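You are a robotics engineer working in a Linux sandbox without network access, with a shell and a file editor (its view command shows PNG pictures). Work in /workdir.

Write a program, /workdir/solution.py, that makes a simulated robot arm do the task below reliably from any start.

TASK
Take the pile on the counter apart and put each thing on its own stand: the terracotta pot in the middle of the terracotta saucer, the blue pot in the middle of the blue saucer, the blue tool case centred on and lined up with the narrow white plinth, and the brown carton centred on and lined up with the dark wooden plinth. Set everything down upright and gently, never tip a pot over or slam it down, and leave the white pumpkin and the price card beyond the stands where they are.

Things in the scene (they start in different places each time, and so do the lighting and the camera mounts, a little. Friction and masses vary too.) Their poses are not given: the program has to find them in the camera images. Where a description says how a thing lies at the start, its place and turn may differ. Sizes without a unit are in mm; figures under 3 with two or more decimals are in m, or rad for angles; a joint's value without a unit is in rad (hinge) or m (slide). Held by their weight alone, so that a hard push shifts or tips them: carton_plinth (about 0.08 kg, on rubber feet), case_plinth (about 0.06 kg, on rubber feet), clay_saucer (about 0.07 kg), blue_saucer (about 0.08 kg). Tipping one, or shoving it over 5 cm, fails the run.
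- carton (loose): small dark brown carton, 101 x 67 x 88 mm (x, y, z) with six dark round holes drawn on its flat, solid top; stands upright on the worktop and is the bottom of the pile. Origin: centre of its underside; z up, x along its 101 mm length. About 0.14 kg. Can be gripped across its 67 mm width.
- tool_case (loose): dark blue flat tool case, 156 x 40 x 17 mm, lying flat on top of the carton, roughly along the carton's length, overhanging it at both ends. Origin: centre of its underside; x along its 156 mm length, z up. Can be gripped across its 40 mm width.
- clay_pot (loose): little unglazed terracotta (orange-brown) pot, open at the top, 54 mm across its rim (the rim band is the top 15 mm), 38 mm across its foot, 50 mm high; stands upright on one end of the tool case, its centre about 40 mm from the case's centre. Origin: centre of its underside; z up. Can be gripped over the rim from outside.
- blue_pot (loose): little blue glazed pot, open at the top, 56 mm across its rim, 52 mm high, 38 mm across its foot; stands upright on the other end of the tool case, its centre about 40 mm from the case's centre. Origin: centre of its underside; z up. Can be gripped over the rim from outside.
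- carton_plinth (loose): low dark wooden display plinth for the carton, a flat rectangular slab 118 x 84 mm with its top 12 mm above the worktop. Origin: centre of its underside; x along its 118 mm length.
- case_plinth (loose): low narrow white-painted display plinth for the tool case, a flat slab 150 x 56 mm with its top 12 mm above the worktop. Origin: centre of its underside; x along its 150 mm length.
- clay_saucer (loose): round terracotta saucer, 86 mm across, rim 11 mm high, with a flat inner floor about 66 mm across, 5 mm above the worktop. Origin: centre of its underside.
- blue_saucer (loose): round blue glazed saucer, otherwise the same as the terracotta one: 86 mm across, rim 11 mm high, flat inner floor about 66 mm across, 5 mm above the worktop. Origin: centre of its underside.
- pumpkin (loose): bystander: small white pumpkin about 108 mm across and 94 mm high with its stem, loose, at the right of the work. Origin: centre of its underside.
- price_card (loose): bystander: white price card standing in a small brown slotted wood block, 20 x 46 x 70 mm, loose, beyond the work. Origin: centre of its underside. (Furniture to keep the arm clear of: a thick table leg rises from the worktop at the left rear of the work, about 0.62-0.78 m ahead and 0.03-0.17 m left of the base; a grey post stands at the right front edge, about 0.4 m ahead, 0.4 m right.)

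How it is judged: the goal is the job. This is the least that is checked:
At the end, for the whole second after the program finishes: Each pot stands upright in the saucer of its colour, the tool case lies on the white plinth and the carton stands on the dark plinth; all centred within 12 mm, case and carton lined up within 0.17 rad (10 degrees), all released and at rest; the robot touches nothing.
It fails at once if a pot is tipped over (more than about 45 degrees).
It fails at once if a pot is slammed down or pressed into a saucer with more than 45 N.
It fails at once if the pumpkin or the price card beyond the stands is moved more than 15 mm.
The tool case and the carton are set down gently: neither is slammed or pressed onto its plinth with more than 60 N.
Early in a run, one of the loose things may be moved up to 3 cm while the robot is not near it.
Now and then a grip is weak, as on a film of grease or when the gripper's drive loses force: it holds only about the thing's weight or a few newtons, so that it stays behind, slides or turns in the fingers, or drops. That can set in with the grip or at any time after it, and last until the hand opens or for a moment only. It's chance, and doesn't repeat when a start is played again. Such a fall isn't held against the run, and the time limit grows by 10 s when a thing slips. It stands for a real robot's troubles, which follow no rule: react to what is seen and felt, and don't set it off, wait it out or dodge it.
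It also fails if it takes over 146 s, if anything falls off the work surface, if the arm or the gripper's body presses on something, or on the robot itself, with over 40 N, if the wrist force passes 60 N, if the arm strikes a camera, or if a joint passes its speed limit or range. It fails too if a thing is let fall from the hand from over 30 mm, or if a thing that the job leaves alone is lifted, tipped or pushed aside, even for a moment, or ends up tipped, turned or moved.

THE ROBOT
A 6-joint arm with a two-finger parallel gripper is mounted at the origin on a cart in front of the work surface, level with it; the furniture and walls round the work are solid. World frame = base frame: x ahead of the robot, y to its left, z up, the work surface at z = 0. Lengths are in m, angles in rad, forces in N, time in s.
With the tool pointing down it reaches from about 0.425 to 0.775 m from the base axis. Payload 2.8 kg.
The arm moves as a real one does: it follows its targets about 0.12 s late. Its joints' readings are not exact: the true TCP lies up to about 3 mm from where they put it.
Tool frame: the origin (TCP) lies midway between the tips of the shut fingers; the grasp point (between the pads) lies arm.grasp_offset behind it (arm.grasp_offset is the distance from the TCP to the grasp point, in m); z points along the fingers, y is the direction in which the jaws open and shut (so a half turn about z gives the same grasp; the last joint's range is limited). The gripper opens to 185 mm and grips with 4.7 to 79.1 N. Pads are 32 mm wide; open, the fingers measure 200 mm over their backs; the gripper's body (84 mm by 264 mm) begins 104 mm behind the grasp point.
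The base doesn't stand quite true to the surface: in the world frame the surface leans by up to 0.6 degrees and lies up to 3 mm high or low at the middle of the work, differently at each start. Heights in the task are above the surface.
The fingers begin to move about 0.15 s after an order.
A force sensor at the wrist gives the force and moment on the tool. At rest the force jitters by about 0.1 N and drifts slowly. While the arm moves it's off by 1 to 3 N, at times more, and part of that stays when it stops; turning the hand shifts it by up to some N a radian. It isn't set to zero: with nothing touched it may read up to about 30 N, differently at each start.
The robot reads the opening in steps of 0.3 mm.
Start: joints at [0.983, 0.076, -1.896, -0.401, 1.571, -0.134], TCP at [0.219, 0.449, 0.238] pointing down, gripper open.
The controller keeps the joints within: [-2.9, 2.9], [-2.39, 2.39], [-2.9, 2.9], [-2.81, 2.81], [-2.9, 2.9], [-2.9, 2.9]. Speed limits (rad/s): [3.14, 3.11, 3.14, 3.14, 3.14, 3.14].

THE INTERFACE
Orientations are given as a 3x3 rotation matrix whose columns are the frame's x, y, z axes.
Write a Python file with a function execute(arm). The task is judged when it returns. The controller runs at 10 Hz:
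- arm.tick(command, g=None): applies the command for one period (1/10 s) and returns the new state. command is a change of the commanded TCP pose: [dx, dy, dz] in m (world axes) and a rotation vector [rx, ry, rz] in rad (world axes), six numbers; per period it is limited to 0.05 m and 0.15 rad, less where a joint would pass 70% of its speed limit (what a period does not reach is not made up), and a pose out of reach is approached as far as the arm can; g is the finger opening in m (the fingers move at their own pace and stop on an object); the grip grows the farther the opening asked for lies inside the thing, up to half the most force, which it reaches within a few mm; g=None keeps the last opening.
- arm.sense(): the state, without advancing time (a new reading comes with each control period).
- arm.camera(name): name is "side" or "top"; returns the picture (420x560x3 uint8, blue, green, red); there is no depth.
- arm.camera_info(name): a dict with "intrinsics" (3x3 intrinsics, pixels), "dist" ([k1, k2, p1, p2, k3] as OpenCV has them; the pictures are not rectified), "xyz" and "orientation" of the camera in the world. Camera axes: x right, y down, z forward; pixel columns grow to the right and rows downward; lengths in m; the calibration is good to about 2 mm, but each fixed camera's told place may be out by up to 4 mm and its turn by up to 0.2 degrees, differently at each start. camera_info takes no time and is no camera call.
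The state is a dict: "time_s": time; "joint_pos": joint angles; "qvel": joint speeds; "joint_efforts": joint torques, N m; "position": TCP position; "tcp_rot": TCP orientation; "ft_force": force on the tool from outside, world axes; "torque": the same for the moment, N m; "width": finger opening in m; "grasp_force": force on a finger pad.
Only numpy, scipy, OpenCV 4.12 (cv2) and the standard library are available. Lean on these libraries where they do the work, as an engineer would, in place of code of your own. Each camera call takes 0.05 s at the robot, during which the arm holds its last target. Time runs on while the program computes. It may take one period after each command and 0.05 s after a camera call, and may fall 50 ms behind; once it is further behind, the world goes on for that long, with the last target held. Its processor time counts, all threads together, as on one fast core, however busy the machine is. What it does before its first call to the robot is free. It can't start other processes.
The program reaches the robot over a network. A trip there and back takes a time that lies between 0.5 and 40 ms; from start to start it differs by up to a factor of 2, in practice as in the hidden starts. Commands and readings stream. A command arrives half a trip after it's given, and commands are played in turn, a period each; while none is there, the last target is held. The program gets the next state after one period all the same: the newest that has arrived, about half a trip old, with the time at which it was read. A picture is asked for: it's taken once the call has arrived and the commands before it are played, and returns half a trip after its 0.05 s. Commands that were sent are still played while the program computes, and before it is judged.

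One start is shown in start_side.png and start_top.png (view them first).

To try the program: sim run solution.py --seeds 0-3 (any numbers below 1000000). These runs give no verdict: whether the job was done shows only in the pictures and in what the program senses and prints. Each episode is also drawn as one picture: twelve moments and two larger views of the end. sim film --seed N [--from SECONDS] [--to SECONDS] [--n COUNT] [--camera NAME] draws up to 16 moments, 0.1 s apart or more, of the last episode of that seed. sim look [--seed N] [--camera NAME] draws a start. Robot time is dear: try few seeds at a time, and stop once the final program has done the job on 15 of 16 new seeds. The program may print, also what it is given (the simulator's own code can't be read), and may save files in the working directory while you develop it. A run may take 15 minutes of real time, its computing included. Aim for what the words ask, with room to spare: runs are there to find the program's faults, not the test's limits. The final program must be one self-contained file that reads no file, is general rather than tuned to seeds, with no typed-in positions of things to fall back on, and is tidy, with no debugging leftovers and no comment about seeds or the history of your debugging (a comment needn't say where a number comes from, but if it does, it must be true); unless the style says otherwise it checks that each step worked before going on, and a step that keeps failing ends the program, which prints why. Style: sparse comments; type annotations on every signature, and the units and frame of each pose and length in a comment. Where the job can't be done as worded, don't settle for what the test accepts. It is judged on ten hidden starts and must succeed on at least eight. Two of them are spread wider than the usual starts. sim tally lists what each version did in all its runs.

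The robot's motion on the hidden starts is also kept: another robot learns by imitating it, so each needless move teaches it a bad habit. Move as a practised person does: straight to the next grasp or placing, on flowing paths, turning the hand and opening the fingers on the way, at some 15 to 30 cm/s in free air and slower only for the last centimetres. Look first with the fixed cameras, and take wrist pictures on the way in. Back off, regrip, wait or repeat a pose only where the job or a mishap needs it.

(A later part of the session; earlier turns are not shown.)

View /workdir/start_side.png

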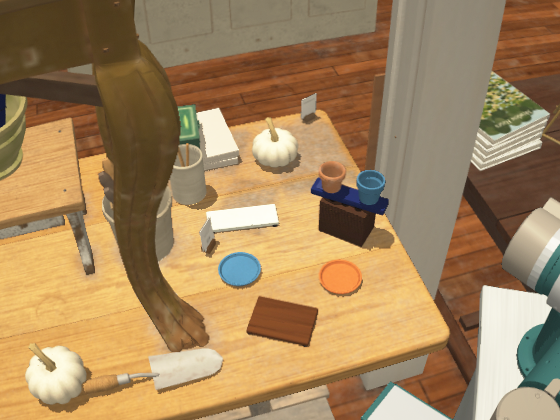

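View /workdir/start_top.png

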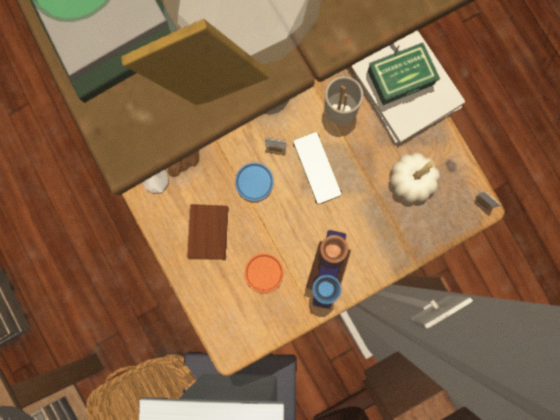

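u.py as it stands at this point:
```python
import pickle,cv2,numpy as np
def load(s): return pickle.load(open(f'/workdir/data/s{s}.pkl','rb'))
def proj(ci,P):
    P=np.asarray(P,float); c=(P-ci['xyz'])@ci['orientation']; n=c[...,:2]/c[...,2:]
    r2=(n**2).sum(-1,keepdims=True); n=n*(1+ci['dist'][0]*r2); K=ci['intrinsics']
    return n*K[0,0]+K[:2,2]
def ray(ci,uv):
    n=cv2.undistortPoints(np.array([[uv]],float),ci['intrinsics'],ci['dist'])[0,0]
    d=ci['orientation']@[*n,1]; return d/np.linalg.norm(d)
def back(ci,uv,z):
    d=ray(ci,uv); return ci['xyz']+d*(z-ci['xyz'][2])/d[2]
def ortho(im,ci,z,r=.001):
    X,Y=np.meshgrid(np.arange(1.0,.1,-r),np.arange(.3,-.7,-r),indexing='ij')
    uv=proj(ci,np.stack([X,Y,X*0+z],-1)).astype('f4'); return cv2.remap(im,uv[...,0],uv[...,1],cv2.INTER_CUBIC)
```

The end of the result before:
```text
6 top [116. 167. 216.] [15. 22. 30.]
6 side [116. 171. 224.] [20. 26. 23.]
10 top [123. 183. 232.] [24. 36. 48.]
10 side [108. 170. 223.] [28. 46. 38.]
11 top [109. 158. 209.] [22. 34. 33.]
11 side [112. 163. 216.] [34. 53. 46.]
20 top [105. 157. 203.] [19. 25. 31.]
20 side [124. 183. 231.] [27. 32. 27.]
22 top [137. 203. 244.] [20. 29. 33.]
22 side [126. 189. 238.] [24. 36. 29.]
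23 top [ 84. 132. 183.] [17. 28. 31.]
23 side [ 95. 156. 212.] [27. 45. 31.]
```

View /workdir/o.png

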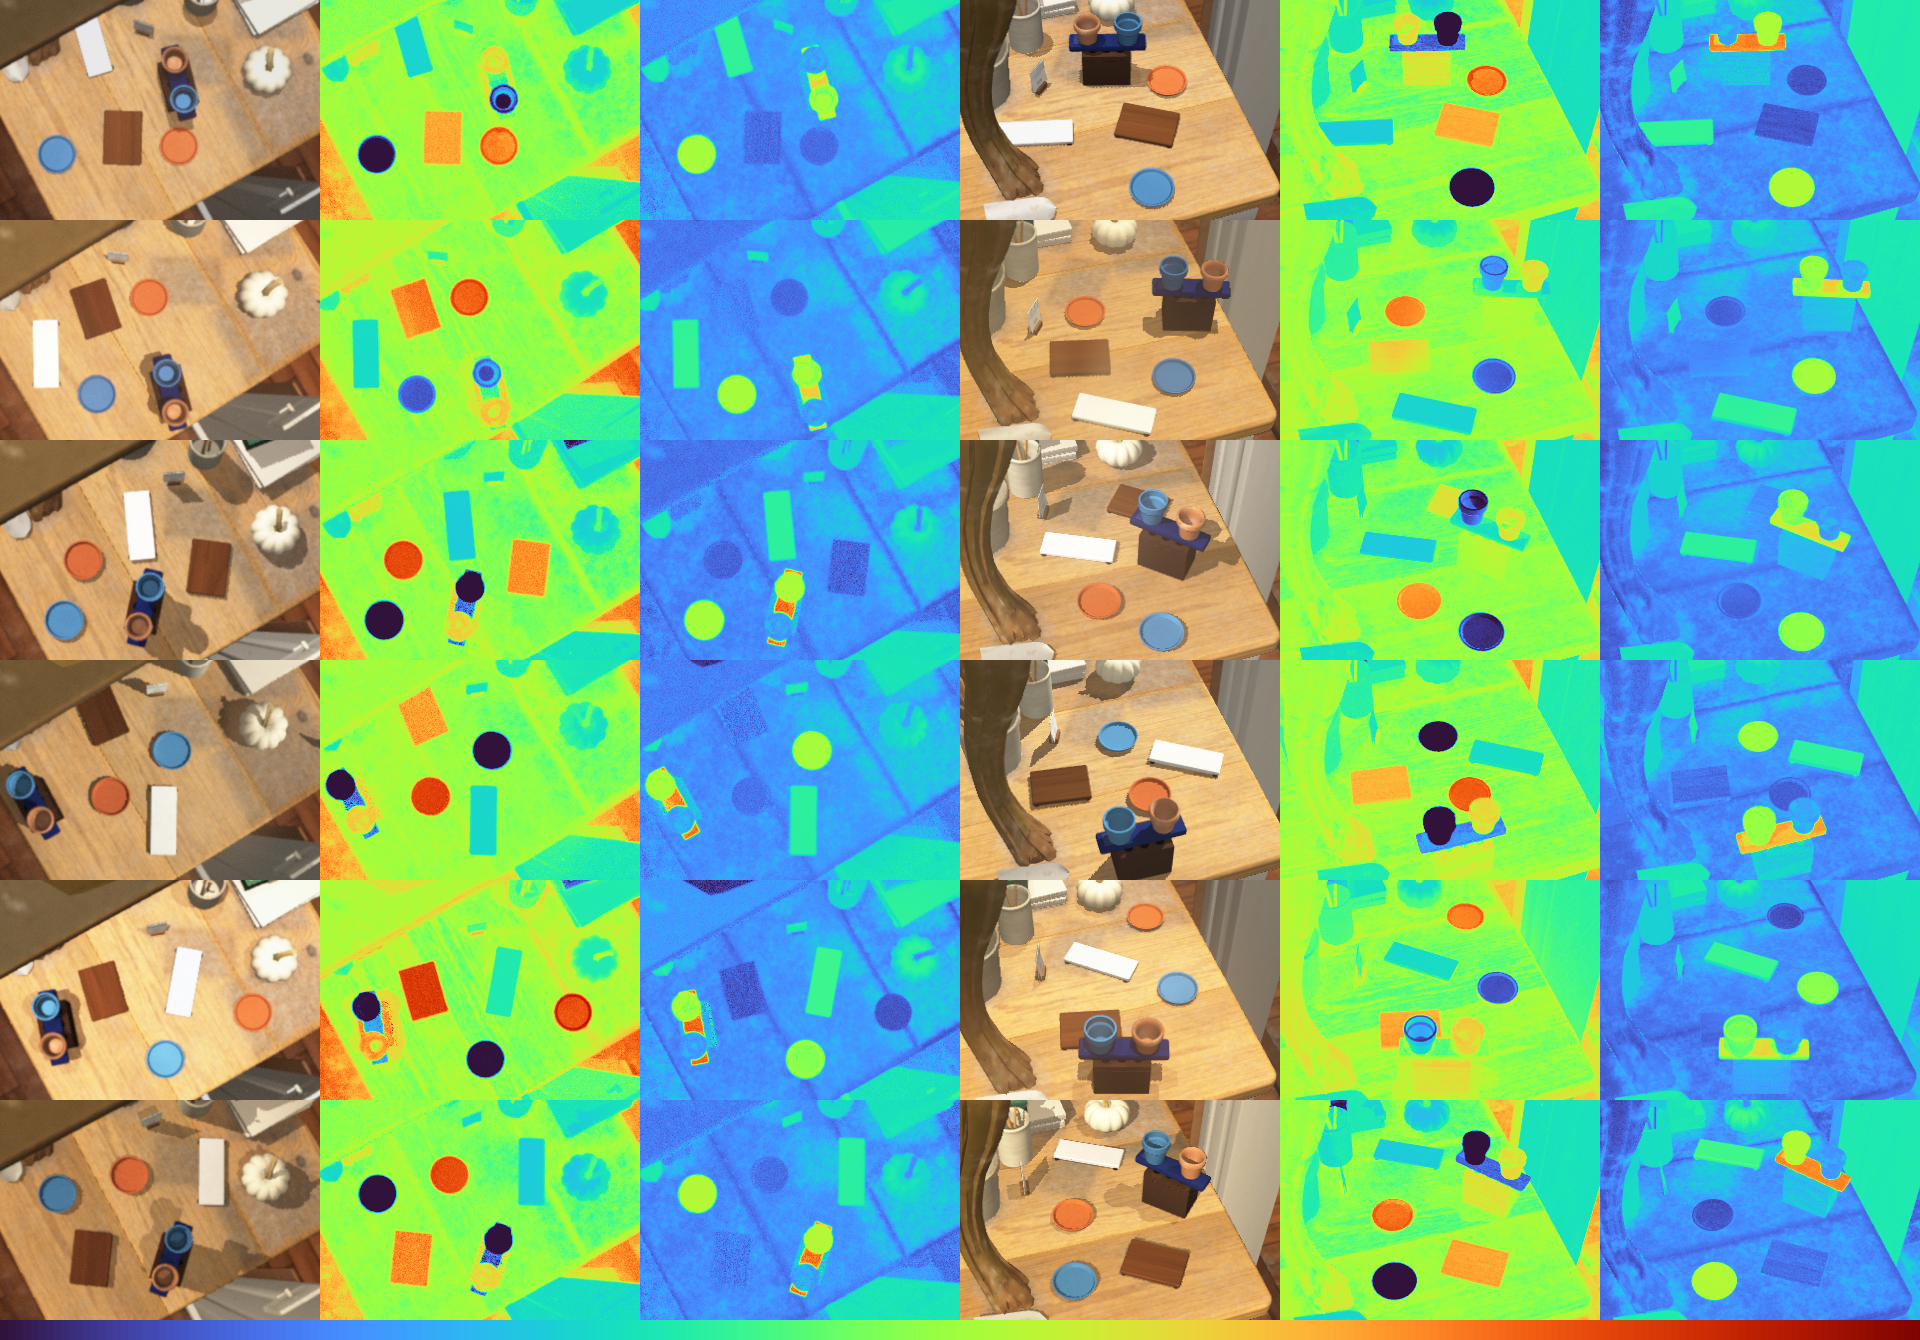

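```bash
cd /workdir; cat > p1.py <<'E'
"""Take a pile apart and set each thing on its own stand, guided by two fixed cameras.

Lengths are in m, angles in rad, forces in N and times in s. Points and poses are in the world
(base) frame unless a comment says otherwise. A pose is [x, y, z, yaw]: for a thing, of the centre
of its underside; for the hand, of the TCP with the tool pointing down.
"""
from __future__ import annotations

from dataclasses import dataclass, field, replace
from typing import Any, Iterable, Optional

import cv2
import numpy as np
from scipy.ndimage import gaussian_filter1d
from scipy.spatial.transform import Rotation

cv2.setNumThreads(1)

Array = np.ndarray
Range = tuple[float, float]
UP = np.array([0.0, 0.0, 1.0, 0.0])  # unit change of a pose along world z
ANY = 9.0


class Failure(Exception):
    """The job cannot go on."""


# ---------------------------------------------------------------- things

@dataclass(eq=False)
class Thing:
    name: str
    size: tuple[float, float, float]  # m, own x, y, z
    colour: tuple[Range, Range, Range, Range]  # ranges of the features of View.likeness
    foot: float = 0.0  # m, diameter of the underside of a round thing; 0 for a box
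    depth: float = 0.0  # m, how far below its top the fingertips go
    pose: Array = field(default_factory=lambda: np.zeros(4))  # m, rad, world

    def at(self, pose: Array) -> Thing:
        """A copy at another pose (m, rad, world)."""
        return replace(self, pose=np.array(pose, float))

    @property
    def top(self) -> float:
        """Height of its top (m, world)."""
        return self.pose[2] + self.size[2]

    def vertices(self) -> Array:
        """Corners of its convex hull (m, own frame)."""
        length, width, height = self.size
        if not self.foot:
            return grid([-length / 2, length / 2], [-width / 2, width / 2], [0.0, height])
        angle = np.linspace(0, 2 * np.pi, 24, endpoint=False)
        rings = ((self.foot, 0.0), (width, 0.75 * height), (width, height))
        return np.vstack([np.c_[d / 2 * np.cos(angle), d / 2 * np.sin(angle), np.full(24, z)]
                          for d, z in rings])

    def distance(self, points: Array) -> Array:
        """Signed distance (m) of points (m, world) from its surface."""
        return prism_distance(points, self.pose, self.size, bool(self.foot))


def make_jobs() -> dict[Thing, Thing]:
    """Each thing of the pile with its stand, the top of the pile first."""
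    blue = ((-ANY, -0.27), (0.52, ANY), (-0.3, 0.46), (-ANY, ANY))
    clay = ((0.09, 0.42), (-0.09, 0.2), (0.12, ANY), (-1.15, ANY))
    orange = ((0.22, ANY), (-ANY, 0.0), (0.05, ANY), (-0.75, ANY))
    navy = ((-ANY, 0.0), (0.55, ANY), (0.45, ANY), (-ANY, ANY))
    white = ((-0.42, -0.1), (0.22, 0.55), (-0.1, 0.35), (-0.45, ANY))
    brown = ((-0.05, 0.55), (0.0, 0.45), (0.08, ANY), (-ANY, -0.7))
    wood = ((0.12, ANY), (-ANY, 0.04), (-0.05, ANY), (-ANY, -0.45))
    return {
        Thing("terracotta pot", (0.054, 0.054, 0.050), clay, foot=0.038, depth=0.022):
            Thing("terracotta saucer", (0.086, 0.086, 0.011), orange, foot=0.074),
        Thing("blue pot", (0.056, 0.056, 0.052), blue, foot=0.038, depth=0.022):
            Thing("blue saucer", (0.086, 0.086, 0.011), blue, foot=0.074),
        Thing("tool case", (0.156, 0.040, 0.017), navy, depth=0.013):
            Thing("white plinth", (0.150, 0.056, 0.012), white),
        Thing("carton", (0.101, 0.067, 0.088), brown, depth=0.035):
            Thing("dark plinth", (0.118, 0.084, 0.012), wood),
    }


# ---------------------------------------------------------------- geometry

# Fixed furniture as boxes: (pose, size), m, rad, world.
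POST = (np.array([0.305, -0.435, -0.5, 0.52]), (0.15, 0.19, 2.0))
OVERHANG = (np.array([1.01, -0.25, 0.69, 0.5]), (0.62, 0.92, 0.03))
REAR_CLUTTER = (np.array([0.91, -0.25, 0.0, 0.0]), (0.30, 0.70, 0.18))
# The table leg as spheres [x, y, z, radius], m, world.
LEG = np.array([[0.685, 0.075, 0.00, 0.040], [0.725, 0.070, 0.04, 0.035], [0.752, 0.055, 0.09, 0.032],
                [0.762, 0.045, 0.14, 0.032], [0.760, 0.040, 0.19, 0.034], [0.755, 0.040, 0.24, 0.036],
                [0.745, 0.040, 0.29, 0.038], [0.730, 0.042, 0.34, 0.042], [0.715, 0.045, 0.39, 0.048],
                [0.705, 0.045, 0.44, 0.052], [0.705, 0.042, 0.49, 0.052], [0.720, 0.035, 0.55, 0.045]])


def grid(*axes: Iterable[float]) -> Array:
    return np.stack(np.meshgrid(*axes, indexing="ij"), -1).reshape(-1, len(axes))


def wrap(angle: float, period: float = np.pi) -> float:
    return (angle + period / 2) % period - period / 2


def to_world(points: Array, poses: Array) -> Array:
    """Points (m, own frame) as they lie (m, world) at each of the poses (m, rad, world)."""
    x, y, z, yaw = np.moveaxis(poses, -1, 0)[..., None]
    c, s = np.cos(yaw), np.sin(yaw)
    return np.stack([x + c * points[:, 0] - s * points[:, 1],
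                     y + s * points[:, 0] + c * points[:, 1], z + points[:, 2]], -1)


def prism_distance(points: Array, pose: Array, size: tuple[float, float, float],
                   is_round: bool = False) -> Array:
    """Signed distance (m) of points (m, world) from an upright box or cylinder at a world pose."""
    x, y, z = (points[..., i] - pose[i] for i in range(3))
    c, s = np.cos(pose[3]), np.sin(pose[3])
    if is_round:
        sides = [np.sqrt(x * x + y * y) - size[0] / 2]
    else:
        sides = [abs(c * x + s * y) - size[0] / 2, abs(c * y - s * x) - size[1] / 2]
    gaps = np.array(sides + [abs(z - size[2] / 2) - size[2] / 2])
    return np.sqrt((np.maximum(gaps, 0) ** 2).sum(0)) + np.minimum(gaps.max(0), 0)


def arm_spheres(poses: Array) -> Array:
    """Wrist and forearm as spheres [x, y, z, radius] (m, world) for hand poses (m, rad, world)."""
    shoulder, upper, fore, wrist, offset, tool = 0.2636, 0.3639, 0.2775, 0.2123, 0.0668, 0.2796  # m
    x, y, z = poses[:, :3].T
    reach = np.sqrt(x * x + y * y - offset ** 2)
    heading = np.arctan2(y, x) - np.arctan2(offset, reach)
    # m, from the TCP: outward along the arm, to its left, up; radius
    near = np.array([[0, 0, h, 0.036] for h in (0.23, 0.28, 0.325)]
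                    + [[-b, 0, tool, 0.038] for b in (0.05, 0.09, 0.13, 0.17)]
                    + [[-wrist, -b, tool, 0.05] for b in (0.01, 0.04, 0.07, 0.10)])
    span = reach - wrist + 1j * (z + tool - shoulder)
    bend = np.arccos(np.clip((upper ** 2 + abs(span) ** 2 - fore ** 2) / (2 * upper * abs(span)), -1, 1))
    elbow = upper * np.exp(1j * (np.angle(span) + bend))
    link = span[:, None] + (elbow - span)[:, None] * np.linspace(0.2, 1, 6)
    far = np.stack([link.real * np.cos(heading)[:, None], link.real * np.sin(heading)[:, None],
                    link.imag + shoulder], -1)
    centres = np.concatenate([to_world(near, np.c_[x, y, z, heading]), far], 1)
    radii = np.r_[near[:, 3], [0.04] * 5, 0.075]
    return np.dstack([centres, np.tile(radii, (len(poses), 1))])


E
cat > p2.py <<'E'
# ---------------------------------------------------------------- vision

WORK_CENTRE = np.array([0.53, -0.13])  # m, world: middle of the area searched
WORK_HALF = np.array([0.24, 0.36])  # m, its half extent


class Camera:
    def __init__(self, info: dict[str, Any]) -> None:
        self.matrix = np.array(info["intrinsics"], float)
        self.dist = np.array(info["dist"], float)
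        self.xyz = np.array(info["xyz"], float)  # m, world
        self.axes = np.array(info["orientation"], float)
        self.worktop: Optional[Array] = None

    def project(self, points: Array) -> Array:
        """Pixels of points (m, world); cv2.projectPoints is too slow for whole grids."""
        x, y, z = np.moveaxis((points - self.xyz) @ self.axes, -1, 0)
        x, y = x / z, y / z
        k1, k2, p1, p2, k3 = self.dist
        r2 = np.minimum(x * x + y * y, 0.6)
        gain = 1 + r2 * (k1 + r2 * (k2 + r2 * k3)) + 2 * (p1 * y + p2 * x)
        k = self.matrix
        return np.stack([(x * gain + p2 * r2) * k[0, 0] + k[0, 2],
                         (y * gain + p1 * r2) * k[1, 1] + k[1, 2]], -1).astype(np.float32)


def sample(image: Array, pixels: Array) -> Array:
    return cv2.remap(image, pixels.astype(np.float32), None, cv2.INTER_LINEAR)


class View:
    """One picture, and where in it the furniture and the robot leave the sight free."""

    def __init__(self, camera: Camera, image: Array, hand: Array, opening: float) -> None:
        """hand: pose (m, rad, world); opening: m."""
        self.camera, self.image = camera, image
        if camera.worktop is None:
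            steps = np.linspace(-0.6, 0.6, 30)
            points = np.c_[WORK_CENTRE + WORK_HALF * grid(steps, steps), np.zeros(900)]
            camera.worktop = np.median(sample(image, camera.project(points)[None])[0], 0)
        self.free = np.ones(image.shape[:2], np.uint8)
        self.cover(self.free, to_world(grid([-0.5, 0.5], [-0.5, 0, 0.5], [0, 1]) * OVERHANG[1], OVERHANG[0]))
        half = opening / 2  # m; the parts below are in m about the TCP, z up
        for part in (grid([-0.028, 0.028], [-0.132, 0.132], [0.113, 0.212]),
                     grid([-0.075, 0.0], [-0.02, 0.02], [0.113, 0.17]),
                     grid([-0.018, 0.018], [half, half + 0.011], [-0.002, 0.12]),
                     grid([-0.018, 0.018], [-half, -half - 0.011], [-0.002, 0.12])):
            self.cover(self.free, to_world(part, hand))
        spheres = np.vstack([LEG, arm_spheres(hand[None])[0]])
        depths = (spheres[:, :3] - camera.xyz) @ camera.axes[:, 2]
        for (u, v), radius in zip(camera.project(spheres[:, :3]), spheres[:, 3] / depths):
            cv2.circle(self.free, (round(u), round(v)), round(1.1 * radius * camera.matrix[0, 0]), 0, -1)

    def cover(self, mask: Array, points: Array) -> None:
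        """Blank the hull of points (m, world) in a mask."""
        hull = cv2.convexHull(self.camera.project(points)).round().astype(np.int32)
        cv2.fillConvexPoly(mask, hull, 0)

    def sight(self, thing: Thing, others: Iterable[Thing]) -> Array:
        """Mask of the pixels where nothing stands in front of the thing."""
        mask = self.free.copy()
        eye = self.camera.xyz[:2]
        for other in others:
            above, below = other.pose[2] > thing.top - 0.008, thing.pose[2] > other.top - 0.008
            nearer = np.linalg.norm(other.pose[:2] - eye) < np.linalg.norm(thing.pose[:2] - eye)
            if above or (nearer and not below):
                self.cover(mask, to_world(other.vertices(), other.pose))
        return mask

    def likeness(self, colours: Array, ranges: tuple[Range, ...]) -> Array:
        """0..1 for BGR colours, from log ratios to the worktop's colour, which shadows hardly change."""
        b, g, r = np.moveaxis(np.log((colours + np.float32(8)) / np.float32(self.camera.worktop + 8)), -1, 0)
        features = (r - g, b - g, r + b - 2 * g, (r + g + b) / 3)
        margins = [np.minimum(f - low, high - f) / soft
                   for f, (low, high), soft in zip(features, ranges, (0.1, 0.1, 0.1, 0.3))]
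        return np.clip(0.5 + np.min(margins, 0), 0, 1)

    def outline(self, thing: Thing) -> tuple[Array, Array]:
        """Points of its silhouette (m, own frame), 2 px apart, and their outward normals (px)."""
        vertices = thing.vertices()
        pixels = self.camera.project(to_world(vertices, thing.pose))
        ring = cv2.convexHull(pixels, returnPoints=False)[:, 0]
        ring = np.r_[ring, ring[0]]
        sides = np.diff(pixels[ring], axis=0)
        lengths = np.linalg.norm(sides, axis=1)
        along = np.r_[0, np.cumsum(lengths)]
        marks = np.arange(0.5, along[-1], 2.0)
        points = np.stack([np.interp(marks, along, column) for column in vertices[ring].T], -1)
        side = np.searchsorted(along, marks) - 1
        return points, sides[side][:, ::-1] * [1, -1] / lengths[side, None]

    def edges(self, thing: Thing, sight: Array) -> tuple[Array, Array, Array]:
        """For each visible outline point: px to the edge seen, its strength, and px per unit of pose."""
        points, normals = self.outline(thing)
        nudge = 1e-3  # m, rad
        pixels = self.camera.project(to_world(points, thing.pose + nudge * np.eye(5, 4, -1)))
        slopes = ((pixels[1:] - pixels[0]) * normals).sum(-1).T / nudge
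        steps = np.arange(-6.0, 7.0)
        lines = pixels[0][:, None] + steps[:, None] * normals[:, None]
        colours = sample(self.image, lines).astype(np.float32)
        like = self.likeness(colours, thing.colour)
        free = sample(sight, lines)
        fall = np.maximum(like[:, :-4] + like[:, 1:-3] - like[:, 3:-1] - like[:, 4:], 0) / 2
        fall *= free[:, :-4] * free[:, 4:]
        response = fall * np.linalg.norm(colours[:, 3:-1] - colours[:, 1:-3], axis=2)
        steps = steps[2:-2]
        peak = (response * np.exp(-steps ** 2 / 30)).argmax(1)
        response *= abs(steps - steps[peak, None]) <= 1
        offsets = response @ steps / (response.sum(1) + 1e-6)
        visible = free[:, 4:9].all(1)
        return offsets[visible], fall[np.arange(len(peak)), peak][visible], slopes[visible]


@dataclass
class Fit:
    pose: Array  # m, rad, world
    matched: int  # outline points that lie on an edge of the right colour
    visible: int

    @property
    def share(self) -> float:
        return self.matched / max(self.visible, 1)


def fit(thing: Thing, views: list[View], others: list[Thing], rounds: int = 5,
        free_height: bool = False) -> Fit:
    """Pull the thing's outline onto the edges in the views, starting from its pose."""
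    thing = thing.at(thing.pose)
    sights = [view.sight(thing, others) for view in views]
    damping = np.diag([3e5, 3e5, 3e5 if free_height else 1e14, 1e14 if thing.foot else 1e3])
    for left in range(rounds, -1, -1):
        found = [view.edges(thing, sight) for view, sight in zip(views, sights)]
        offsets, strength, slopes = (np.concatenate(part) for part in zip(*found))
        if left:
            weighted = slopes.T * (strength / (1 + (offsets / (0.7 + 0.4 * left)) ** 2))
            thing.pose += np.linalg.solve(weighted @ slopes + damping, weighted @ offsets)
    return Fit(thing.pose, int(np.sum((strength > 0.25) & (abs(offsets) < 1.5))), len(offsets))


def search(thing: Thing, views: list[View], others: list[Thing], half: Array, yaws: Array) -> Thing:
    """The thing where its top shows best, within half (m, world x and y) of its pose, at one of yaws (rad)."""
    cell, border = 0.004, 0.012  # m
    length, width, _ = thing.size
    pad = int((np.hypot(length, width) / 2 + border) / cell)
    nx, ny = (np.asarray(half) / cell).astype(int) + pad
    xs, ys = (thing.pose[i] + cell * np.arange(-n, n + 1) for i, n in enumerate((nx, ny)))
    points = grid(xs, ys, [thing.top]).reshape(len(xs), len(ys), 3)
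    evidence = np.zeros(points.shape[:2], np.float32)
    for view in views:
        pixels = view.camera.project(points)
        like = view.likeness(sample(view.image, pixels), thing.colour)
        evidence += (like - 0.3) * sample(view.sight(thing, others), pixels)
    steps = cell * np.arange(-pad, pad + 1)
    patch = grid(steps, steps, [0.0]).reshape(len(steps), len(steps), 3)
    best = []
    for yaw in [0.0] if thing.foot else yaws:
        gap = prism_distance(patch, np.array([0, 0, -1, yaw]), (length, width, 2), bool(thing.foot))
        template = np.clip(0.25 - gap / cell, -0.6, 1) * (gap < border)
        scores = cv2.matchTemplate(evidence, template.astype(np.float32), cv2.TM_CCORR)
        _, score, _, (j, i) = cv2.minMaxLoc(scores)
        best.append((score, xs[i + pad], ys[j + pad], thing.pose[2], yaw))
    return thing.at(max(best)[1:])


E
cat p1.py p2.py > vis.py; cat > tv.py <<'E'
from vis import *
from u import load
import time,sys
np.set_printoptions(precision=3,suppress=True,linewidth=200)
Y=np.arange(-12,12)*np.pi/24; stats={}; tiles=[]; ALL={}
for s in range(24):
    d=load(s); t=time.process_time()
    V=[View(Camera(d[n][1]),d[n][0],np.array([.219,.449,.238,1.117]),.185) for n in('top','side')]
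    J=make_jobs(); cp,bp,case,carton=J; S=list(J.values())
    case.pose=search(case.at([*WORK_CENTRE,.088,0]),V,[],WORK_HALF,Y).pose
    for p in(cp,bp): p.pose=search(p.at(case.pose+.017*UP),V,[],[.07,.07],Y).pose
    case.pose=search(case,V,[cp,bp],[.03,.03],case.pose[3]+np.linspace(-.2,.2,5)).pose
    carton.pose=search(carton.at(case.pose-.088*UP),V,[cp,bp,case],[.025,.025],case.pose[3]+np.linspace(-.3,.3,7)).pose
    for a in S: a.pose=search(a.at([*WORK_CENTRE,0,0]),V,list(J),WORK_HALF,Y).pose
    T=list(J)+S; oth=lambda a:[o for o in T if o is not a]
    F=[[fit(a,[v],oth(a)) for v in V] for a in T]
    df=np.array([f[0].pose-f[1].pose for f in F]); m=np.median(df[4:,:2],0)
    V[0].camera.xyz[:2]-=m/2;V[1].camera.xyz[:2]+=m/2
    G=[]
    for a in T: f=fit(a,V,oth(a)); a.pose=f.pose;G.append(f)
    print(s,'t%.2f'%(time.process_time()-t),(m*1000).round(1),' '.join('%d/%d(%.0f,%.0f)'%(f.matched,f.visible,*(1000*(e[:2]-m))) for f,e in zip(G,df)))
    loc=lambda a:to_world((a.pose-case.pose)[None],np.array([0,0,0,-case.pose[3]]))[0,:2]*1000
    print('      ',loc(cp).round(1),loc(bp).round(1),loc(carton).round(1),round(carton.pose[3]-case.pose[3],2),case.pose)
    ALL[s]=[a.pose for a in T]
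    for k,v in enumerate(V):
        im=cv2.resize(v.image,None,fx=3,fy=3,interpolation=cv2.INTER_CUBIC); im[cv2.resize(v.free,None,fx=3,fy=3)==0]//=2
        for a in T:
            si=v.sight(a,oth(a)); mk=np.ones_like(si); v.cover(mk,to_world(a.vertices(),a.pose)); mk=cv2.erode((1-mk)*si,np.ones((4,4)))
            b,g,r=np.log((v.image[mk>0]+8.)/(v.camera.worktop+8)).T
            if len(b)>20: stats.setdefault((a.name,k),[]).append(np.percentile([r-g,b-g,r+b-2*g,(r+g+b)/3],[15,50,85],axis=1))
            for u in v.camera.project(to_world(v.outline(a)[0],a.pose)):
                if si[round(u[1]),round(u[0])]: cv2.circle(im,tuple(((u+.5)*3).astype(int)),1,(0,255,0),-1)
        c=(v.camera.project(case.pose[:3])*3).astype(int); tiles.append(im[c[1]-165:c[1]+165,c[0]-125:c[0]+125])
        if s==0: cv2.imwrite(f'z{k}.png',im)
for k,v in stats.items(): v=np.array(v); print(k,v[:,0].min(0),np.median(v[:,1],0),v[:,2].max(0))
cv2.imwrite('o.png',np.vstack([np.hstack(tiles[i:i+8]) for i in range(0,48,8)]))
cv2.imwrite('z.png',np.hstack([cv2.imread(f'z{k}.png')[:,200:1400] for k in(0,1)]))
np.save('poses.npy',np.array(list(ALL.values())))
E
python3 tv.py
```

View /workdir/o.png

View /workdir/z.png

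```text
0 t0.29 [ 5.4 -5.6] 90/99(0,2) 74/74(2,0) 76/109(1,5) 8/63(-6,7) 126/126(-0,0) 117/117(1,-1) 160/203(0,4) 177/182(-0,-0)
       [-40.3   1.4] [37.7  3.4] [-1.4 33.7] -0.12 [ 0.64  -0.023  0.088 -0.363]
1 t0.17 [-1.7  7.4] 78/98(-1,-2) 90/102(-1,-2) 97/122(0,2) 24/105(-4,-3) 125/125(-1,1) 77/77(0,-1) 185/187(-0,-0) 175/183(0,0)
       [40.5 -0.9] [-38.9  -0. ] [-3.8 21.7] 0.11 [ 0.542 -0.042  0.088  0.005]
2 t0.16 [-1.4 -8.3] 76/98(-1,3) 98/100(0,-2) 94/122(2,10) 19/111(-1,14) 86/99(0,-5) 129/129(0,1) 160/164(-2,-1) 173/176(-0,1)
       [-39.7   0.5] [39.   3.6] [-6.2 30.8] 0.28 [ 0.511 -0.091  0.088 -0.069]
3 t0.16 [-0.5 -1.9] 74/95(0,-3) 96/98(1,-2) 96/121(0,2) 34/112(-1,7) 120/120(-1,1) 123/123(0,-0) 168/185(1,0) 188/197(-0,-2)
       [39.3 -0.9] [-40.2   2.5] [ 2.1 31.8] -0.04 [ 0.437 -0.223  0.088  0.128]
4 t0.17 [-3.9  0.3] 70/96(-1,0) 97/99(-0,-1) 70/117(-1,6) 31/96(3,6) 127/129(0,2) 118/120(-1,-0) 69/160(5,0) 181/189(-0,-0)
       [-38.8   0.9] [40.7  2.9] [ 2.1 19.8] 0.09 [ 0.533 -0.133  0.088  0.099]
5 t0.16 [-0.5 -0.8] 80/94(-0,-1) 98/98(0,-1) 87/110(1,3) 23/118(-2,2) 114/128(1,-1) 114/114(-1,1) 160/199(-0,2) 173/185(0,-1)
       [39.6 -0.2] [-41.2   2.8] [-6.9 35.2] 0.3 [ 0.621 -0.187  0.088 -0.004]
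6 t0.18 [-0.4 -1.3] 75/92(1,-0) 96/96(1,-1) 82/109(0,3) 37/111(1,7) 119/119(-0,0) 129/129(-1,-0) 62/159(0,15) 183/188(0,-1)
       [40.1  1.3] [-40.8   3.2] [ 1.9 30.9] -0.0 [ 0.602 -0.233  0.088  0.263]
7 t0.17 [ 1.1 -0.4] 79/99(-0,1) 101/103(-1,-1) 84/121(-0,5) 27/101(0,17) 118/119(-0,-0) 119/119(0,0) 137/174(0,2) 149/158(-0,-2)
       [39.4  1.2] [-40.3   1.9] [-4.7 13. ] 0.29 [ 0.496 -0.082  0.088 -0.36 ]
8 t0.18 [-0.   7.2] 69/92(0,-3) 94/96(0,1) 74/117(0,4) 42/109(-0,-4) 120/120(0,0) 121/121(0,1) 157/189(-1,-0) 189/194(-0,-1)
       [39.1  0.2] [-39.9   3.1] [ 1.1 25.9] 0.02 [ 0.534 -0.288  0.088  0.093]
9 t0.17 [ 3.4 -9. ] 75/101(3,1) 100/105(2,0) 63/131(2,7) 84/104(1,5) 104/105(-0,-1) 116/116(-0,0) 163/190(1,-0) 153/188(0,1)
       [40.4 -1. ] [-38.4  -0.3] [-5.1 -4.6] -0.04 [0.529 0.054 0.088 0.12 ]
10 t0.17 [ 1.  -2.1] 79/94(-1,-1) 94/97(-1,-2) 85/119(-1,3) 27/110(-4,6) 119/119(-0,-1) 126/126(0,1) 161/204(-0,1) 136/189(1,-4)
       [-40.   2.] [39.3  0.1] [ 3.5 29.1] -0.17 [ 0.419 -0.223  0.088  0.206]
11 t0.17 [-12.5  -3.2] 59/98(2,2) 88/100(1,-1) 87/121(2,5) 50/116(11,2) 127/128(-0,-0) 127/131(0,-1) 186/193(-0,1) 120/138(1,0)
       [-39.4   2.2] [38.9  1.7] [-20.2   1.8] 0.04 [ 0.456 -0.155  0.088 -0.242]
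12 t0.17 [-0.3  1.1] 80/102(1,-0) 99/105(1,-4) 99/130(1,4) 29/102(3,-14) 110/110(1,-1) 120/120(-0,1) 154/184(-1,0) 159/162(0,-0)
       [-40.1   1.1] [40.1  0.7] [  2.2 -17.4] -0.07 [0.514 0.092 0.088 0.264]
13 t0.17 [5.4 1.7] 75/95(-0,-2) 97/98(0,-3) 88/110(1,1) 16/104(-9,1) 94/98(-2,-1) 131/131(0,1) 181/199(-0,-1) 184/186(1,1)
       [-41.6   0.9] [39.1  1.8] [-11.6  20. ] 0.21 [ 0.639 -0.195  0.088 -0.131]
14 t0.17 [-4.1  3.6] 80/93(-1,-2) 95/95(-1,-1) 88/107(2,2) 41/98(2,-7) 120/120(1,1) 127/127(0,-0) 188/206(-1,-0) 179/185(-0,0)
       [-41.3   1.5] [40.1  4.2] [-4.3 30.7] 0.14 [ 0.568 -0.314  0.088  0.003]
15 t0.41 [ 2.8 -3.6] 70/101(-0,3) 83/103(0,1) 84/137(1,8) 21/110(-8,3) 101/115(-0,3) 105/105(-0,-0) 162/187(0,-1) 177/181(0,0)
       [-40.3   2.3] [39.6  3. ] [-2.  31.6] 0.15 [ 0.487 -0.009  0.088 -0.002]
16 t0.17 [-4.4  2.3] 88/101(0,-2) 101/104(1,-2) 116/138(1,3) 27/111(2,10) 120/120(-0,-0) 121/121(0,1) 145/146(1,-2) 174/177(-0,0)
       [40.5  2.3] [-39.5   2.6] [ 2.  33.6] -0.01 [0.459 0.041 0.088 0.061]
17 t0.16 [-2.7  7.8] 94/101(1,1) 103/103(1,-1) 91/135(2,5) 30/108(-5,-14) 99/99(-0,-2) 122/122(-0,0) 181/186(0,-0) 178/184(0,1)
       [-40.5  -0.6] [39.4  3.8] [-0.9 18.3] 0.44 [ 0.486  0.009  0.088 -0.217]
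18 t0.17 [1.2 0.9] 74/95(1,4) 96/97(-1,-0) 85/110(0,4) 24/104(4,10) 128/128(0,-0) 114/114(0,2) 164/190(-0,0) 121/122(-0,-1)
       [-42.1   0.5] [37.8  3.7] [-4.3 15.9] 0.05 [ 0.629 -0.125  0.088 -0.308]
19 t0.17 [-2.6  2.7] 74/92(-1,-1) 96/96(0,-3) 88/109(0,2) 23/114(2,-1) 120/120(0,-2) 125/125(0,0) 172/193(-0,-0) 189/195(-0,0)
       [38.1  0.2] [-39.5   0.5] [-5.4 32.7] 0.33 [ 0.561 -0.253  0.088 -0.104]
20 t0.16 [-6.1  0.8] 75/100(-0,-4) 95/105(1,-4) 103/124(-0,1) 35/113(6,1) 106/107(1,-1) 118/118(-0,1) 186/191(0,-1) 149/154(-0,1)
       [-40.9   0.2] [38.7  1. ] [ 4.1 30.2] -0.31 [0.489 0.055 0.088 0.512]
21 t0.17 [8.1 5.7] 67/92(1,-5) 92/96(1,-4) 76/103(1,-0) 28/101(0,4) 121/121(-1,1) 101/101(-0,0) 159/200(0,-0) 181/189(1,-2)
       [40.9  0.2] [-39.7   1.4] [-5.5 17.9] 0.35 [ 0.607 -0.248  0.088 -0.259]
22 t0.17 [ 1.1 -2. ] 94/101(0,0) 78/104(1,-2) 61/130(-2,9) 29/109(-2,8) 113/113(-0,1) 122/122(0,1) 152/187(-0,-1) 161/164(1,-3)
       [-39.   -0.2] [40.3 -2.3] [ 3.2 19.9] -0.01 [0.489 0.037 0.088 0.22 ]
23 t0.17 [ 2.1 -0.7] 58/95(-2,5) 96/97(-2,0) 93/113(-1,4) 17/107(-3,6) 119/120(0,0) 127/127(0,-1) 180/181(-1,1) 185/193(-0,-0)
       [-40.2   0.7] [40.2  4.3] [-9.4 26.5] 0.37 [ 0.445 -0.233  0.088 -0.352]
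('terracotta pot', 0) [ 0.063 -0.035  0.082 -1.037] [ 0.155  0.029  0.185 -0.398] [ 0.281  0.095  0.296 -0.007]
('blue pot', 0) [-0.755  0.512 -0.127 -1.017] [-0.636  0.617 -0.024 -0.445] [-0.255  0.686  0.253  0.064]
('tool case', 0) [-0.522  0.113  0.273 -1.647] [-0.362  1.115  0.723 -1.129] [ 0.102  1.237  0.907 -0.709]
('carton', 0) [-0.041 -0.094 -0.095 -2.037] [ 0.025 -0.009  0.001 -0.089] [0.286 0.201 0.411 0.06 ]
('terracotta saucer', 0) [ 0.217 -0.228  0.008 -0.461] [ 0.369 -0.151  0.209 -0.249] [ 0.495 -0.084  0.346 -0.139]
('blue saucer', 0) [-0.765  0.514 -0.142 -0.372] [-0.639  0.6   -0.05  -0.04 ] [-0.403  0.668  0.167  0.076]
('white plinth', 0) [-0.312  0.29   0.049  0.255] [-0.229  0.363  0.134  0.373] [-0.177  0.438  0.222  0.54 ]
('dark plinth', 0) [ 0.219 -0.23   0.056 -1.046] [ 0.306 -0.119  0.214 -0.792] [ 0.472 -0.033  0.375 -0.593]
('terracotta pot', 1) [ 0.035 -0.039  0.039 -1.054] [ 0.131  0.049  0.175 -0.552] [0.182 0.164 0.272 0.065]
('blue pot', 1) [-0.713  0.452 -0.107 -1.159] [-0.611  0.615  0.019 -0.657] [-0.228  0.703  0.224 -0.034]
('tool case', 1) [-0.484  0.327  0.313 -1.775] [-0.393  1.035  0.63  -1.107] [ 0.049  1.19   0.777 -0.525]
('carton', 1) [-0.038 -0.088 -0.081 -1.855] [ 0.071  0.131  0.22  -1.411] [0.142 0.292 0.392 0.036]
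('terracotta saucer', 1) [ 0.233 -0.306 -0.038 -0.635] [ 0.318 -0.204  0.113 -0.233] [ 0.417 -0.098  0.268 -0.145]
('blue saucer', 1) [-0.726  0.53  -0.135 -0.34 ] [-0.643  0.625  0.    -0.081] [-0.425  0.705  0.145  0.01 ]
('white plinth', 1) [-0.281  0.262  0.076 -0.207] [-0.236  0.376  0.146  0.38 ] [-0.164  0.512  0.234  0.467]
('dark plinth', 1) [ 0.058 -0.255  0.014 -0.928] [ 0.246 -0.126  0.123 -0.721] [ 0.327 -0.01   0.209 -0.382]
```

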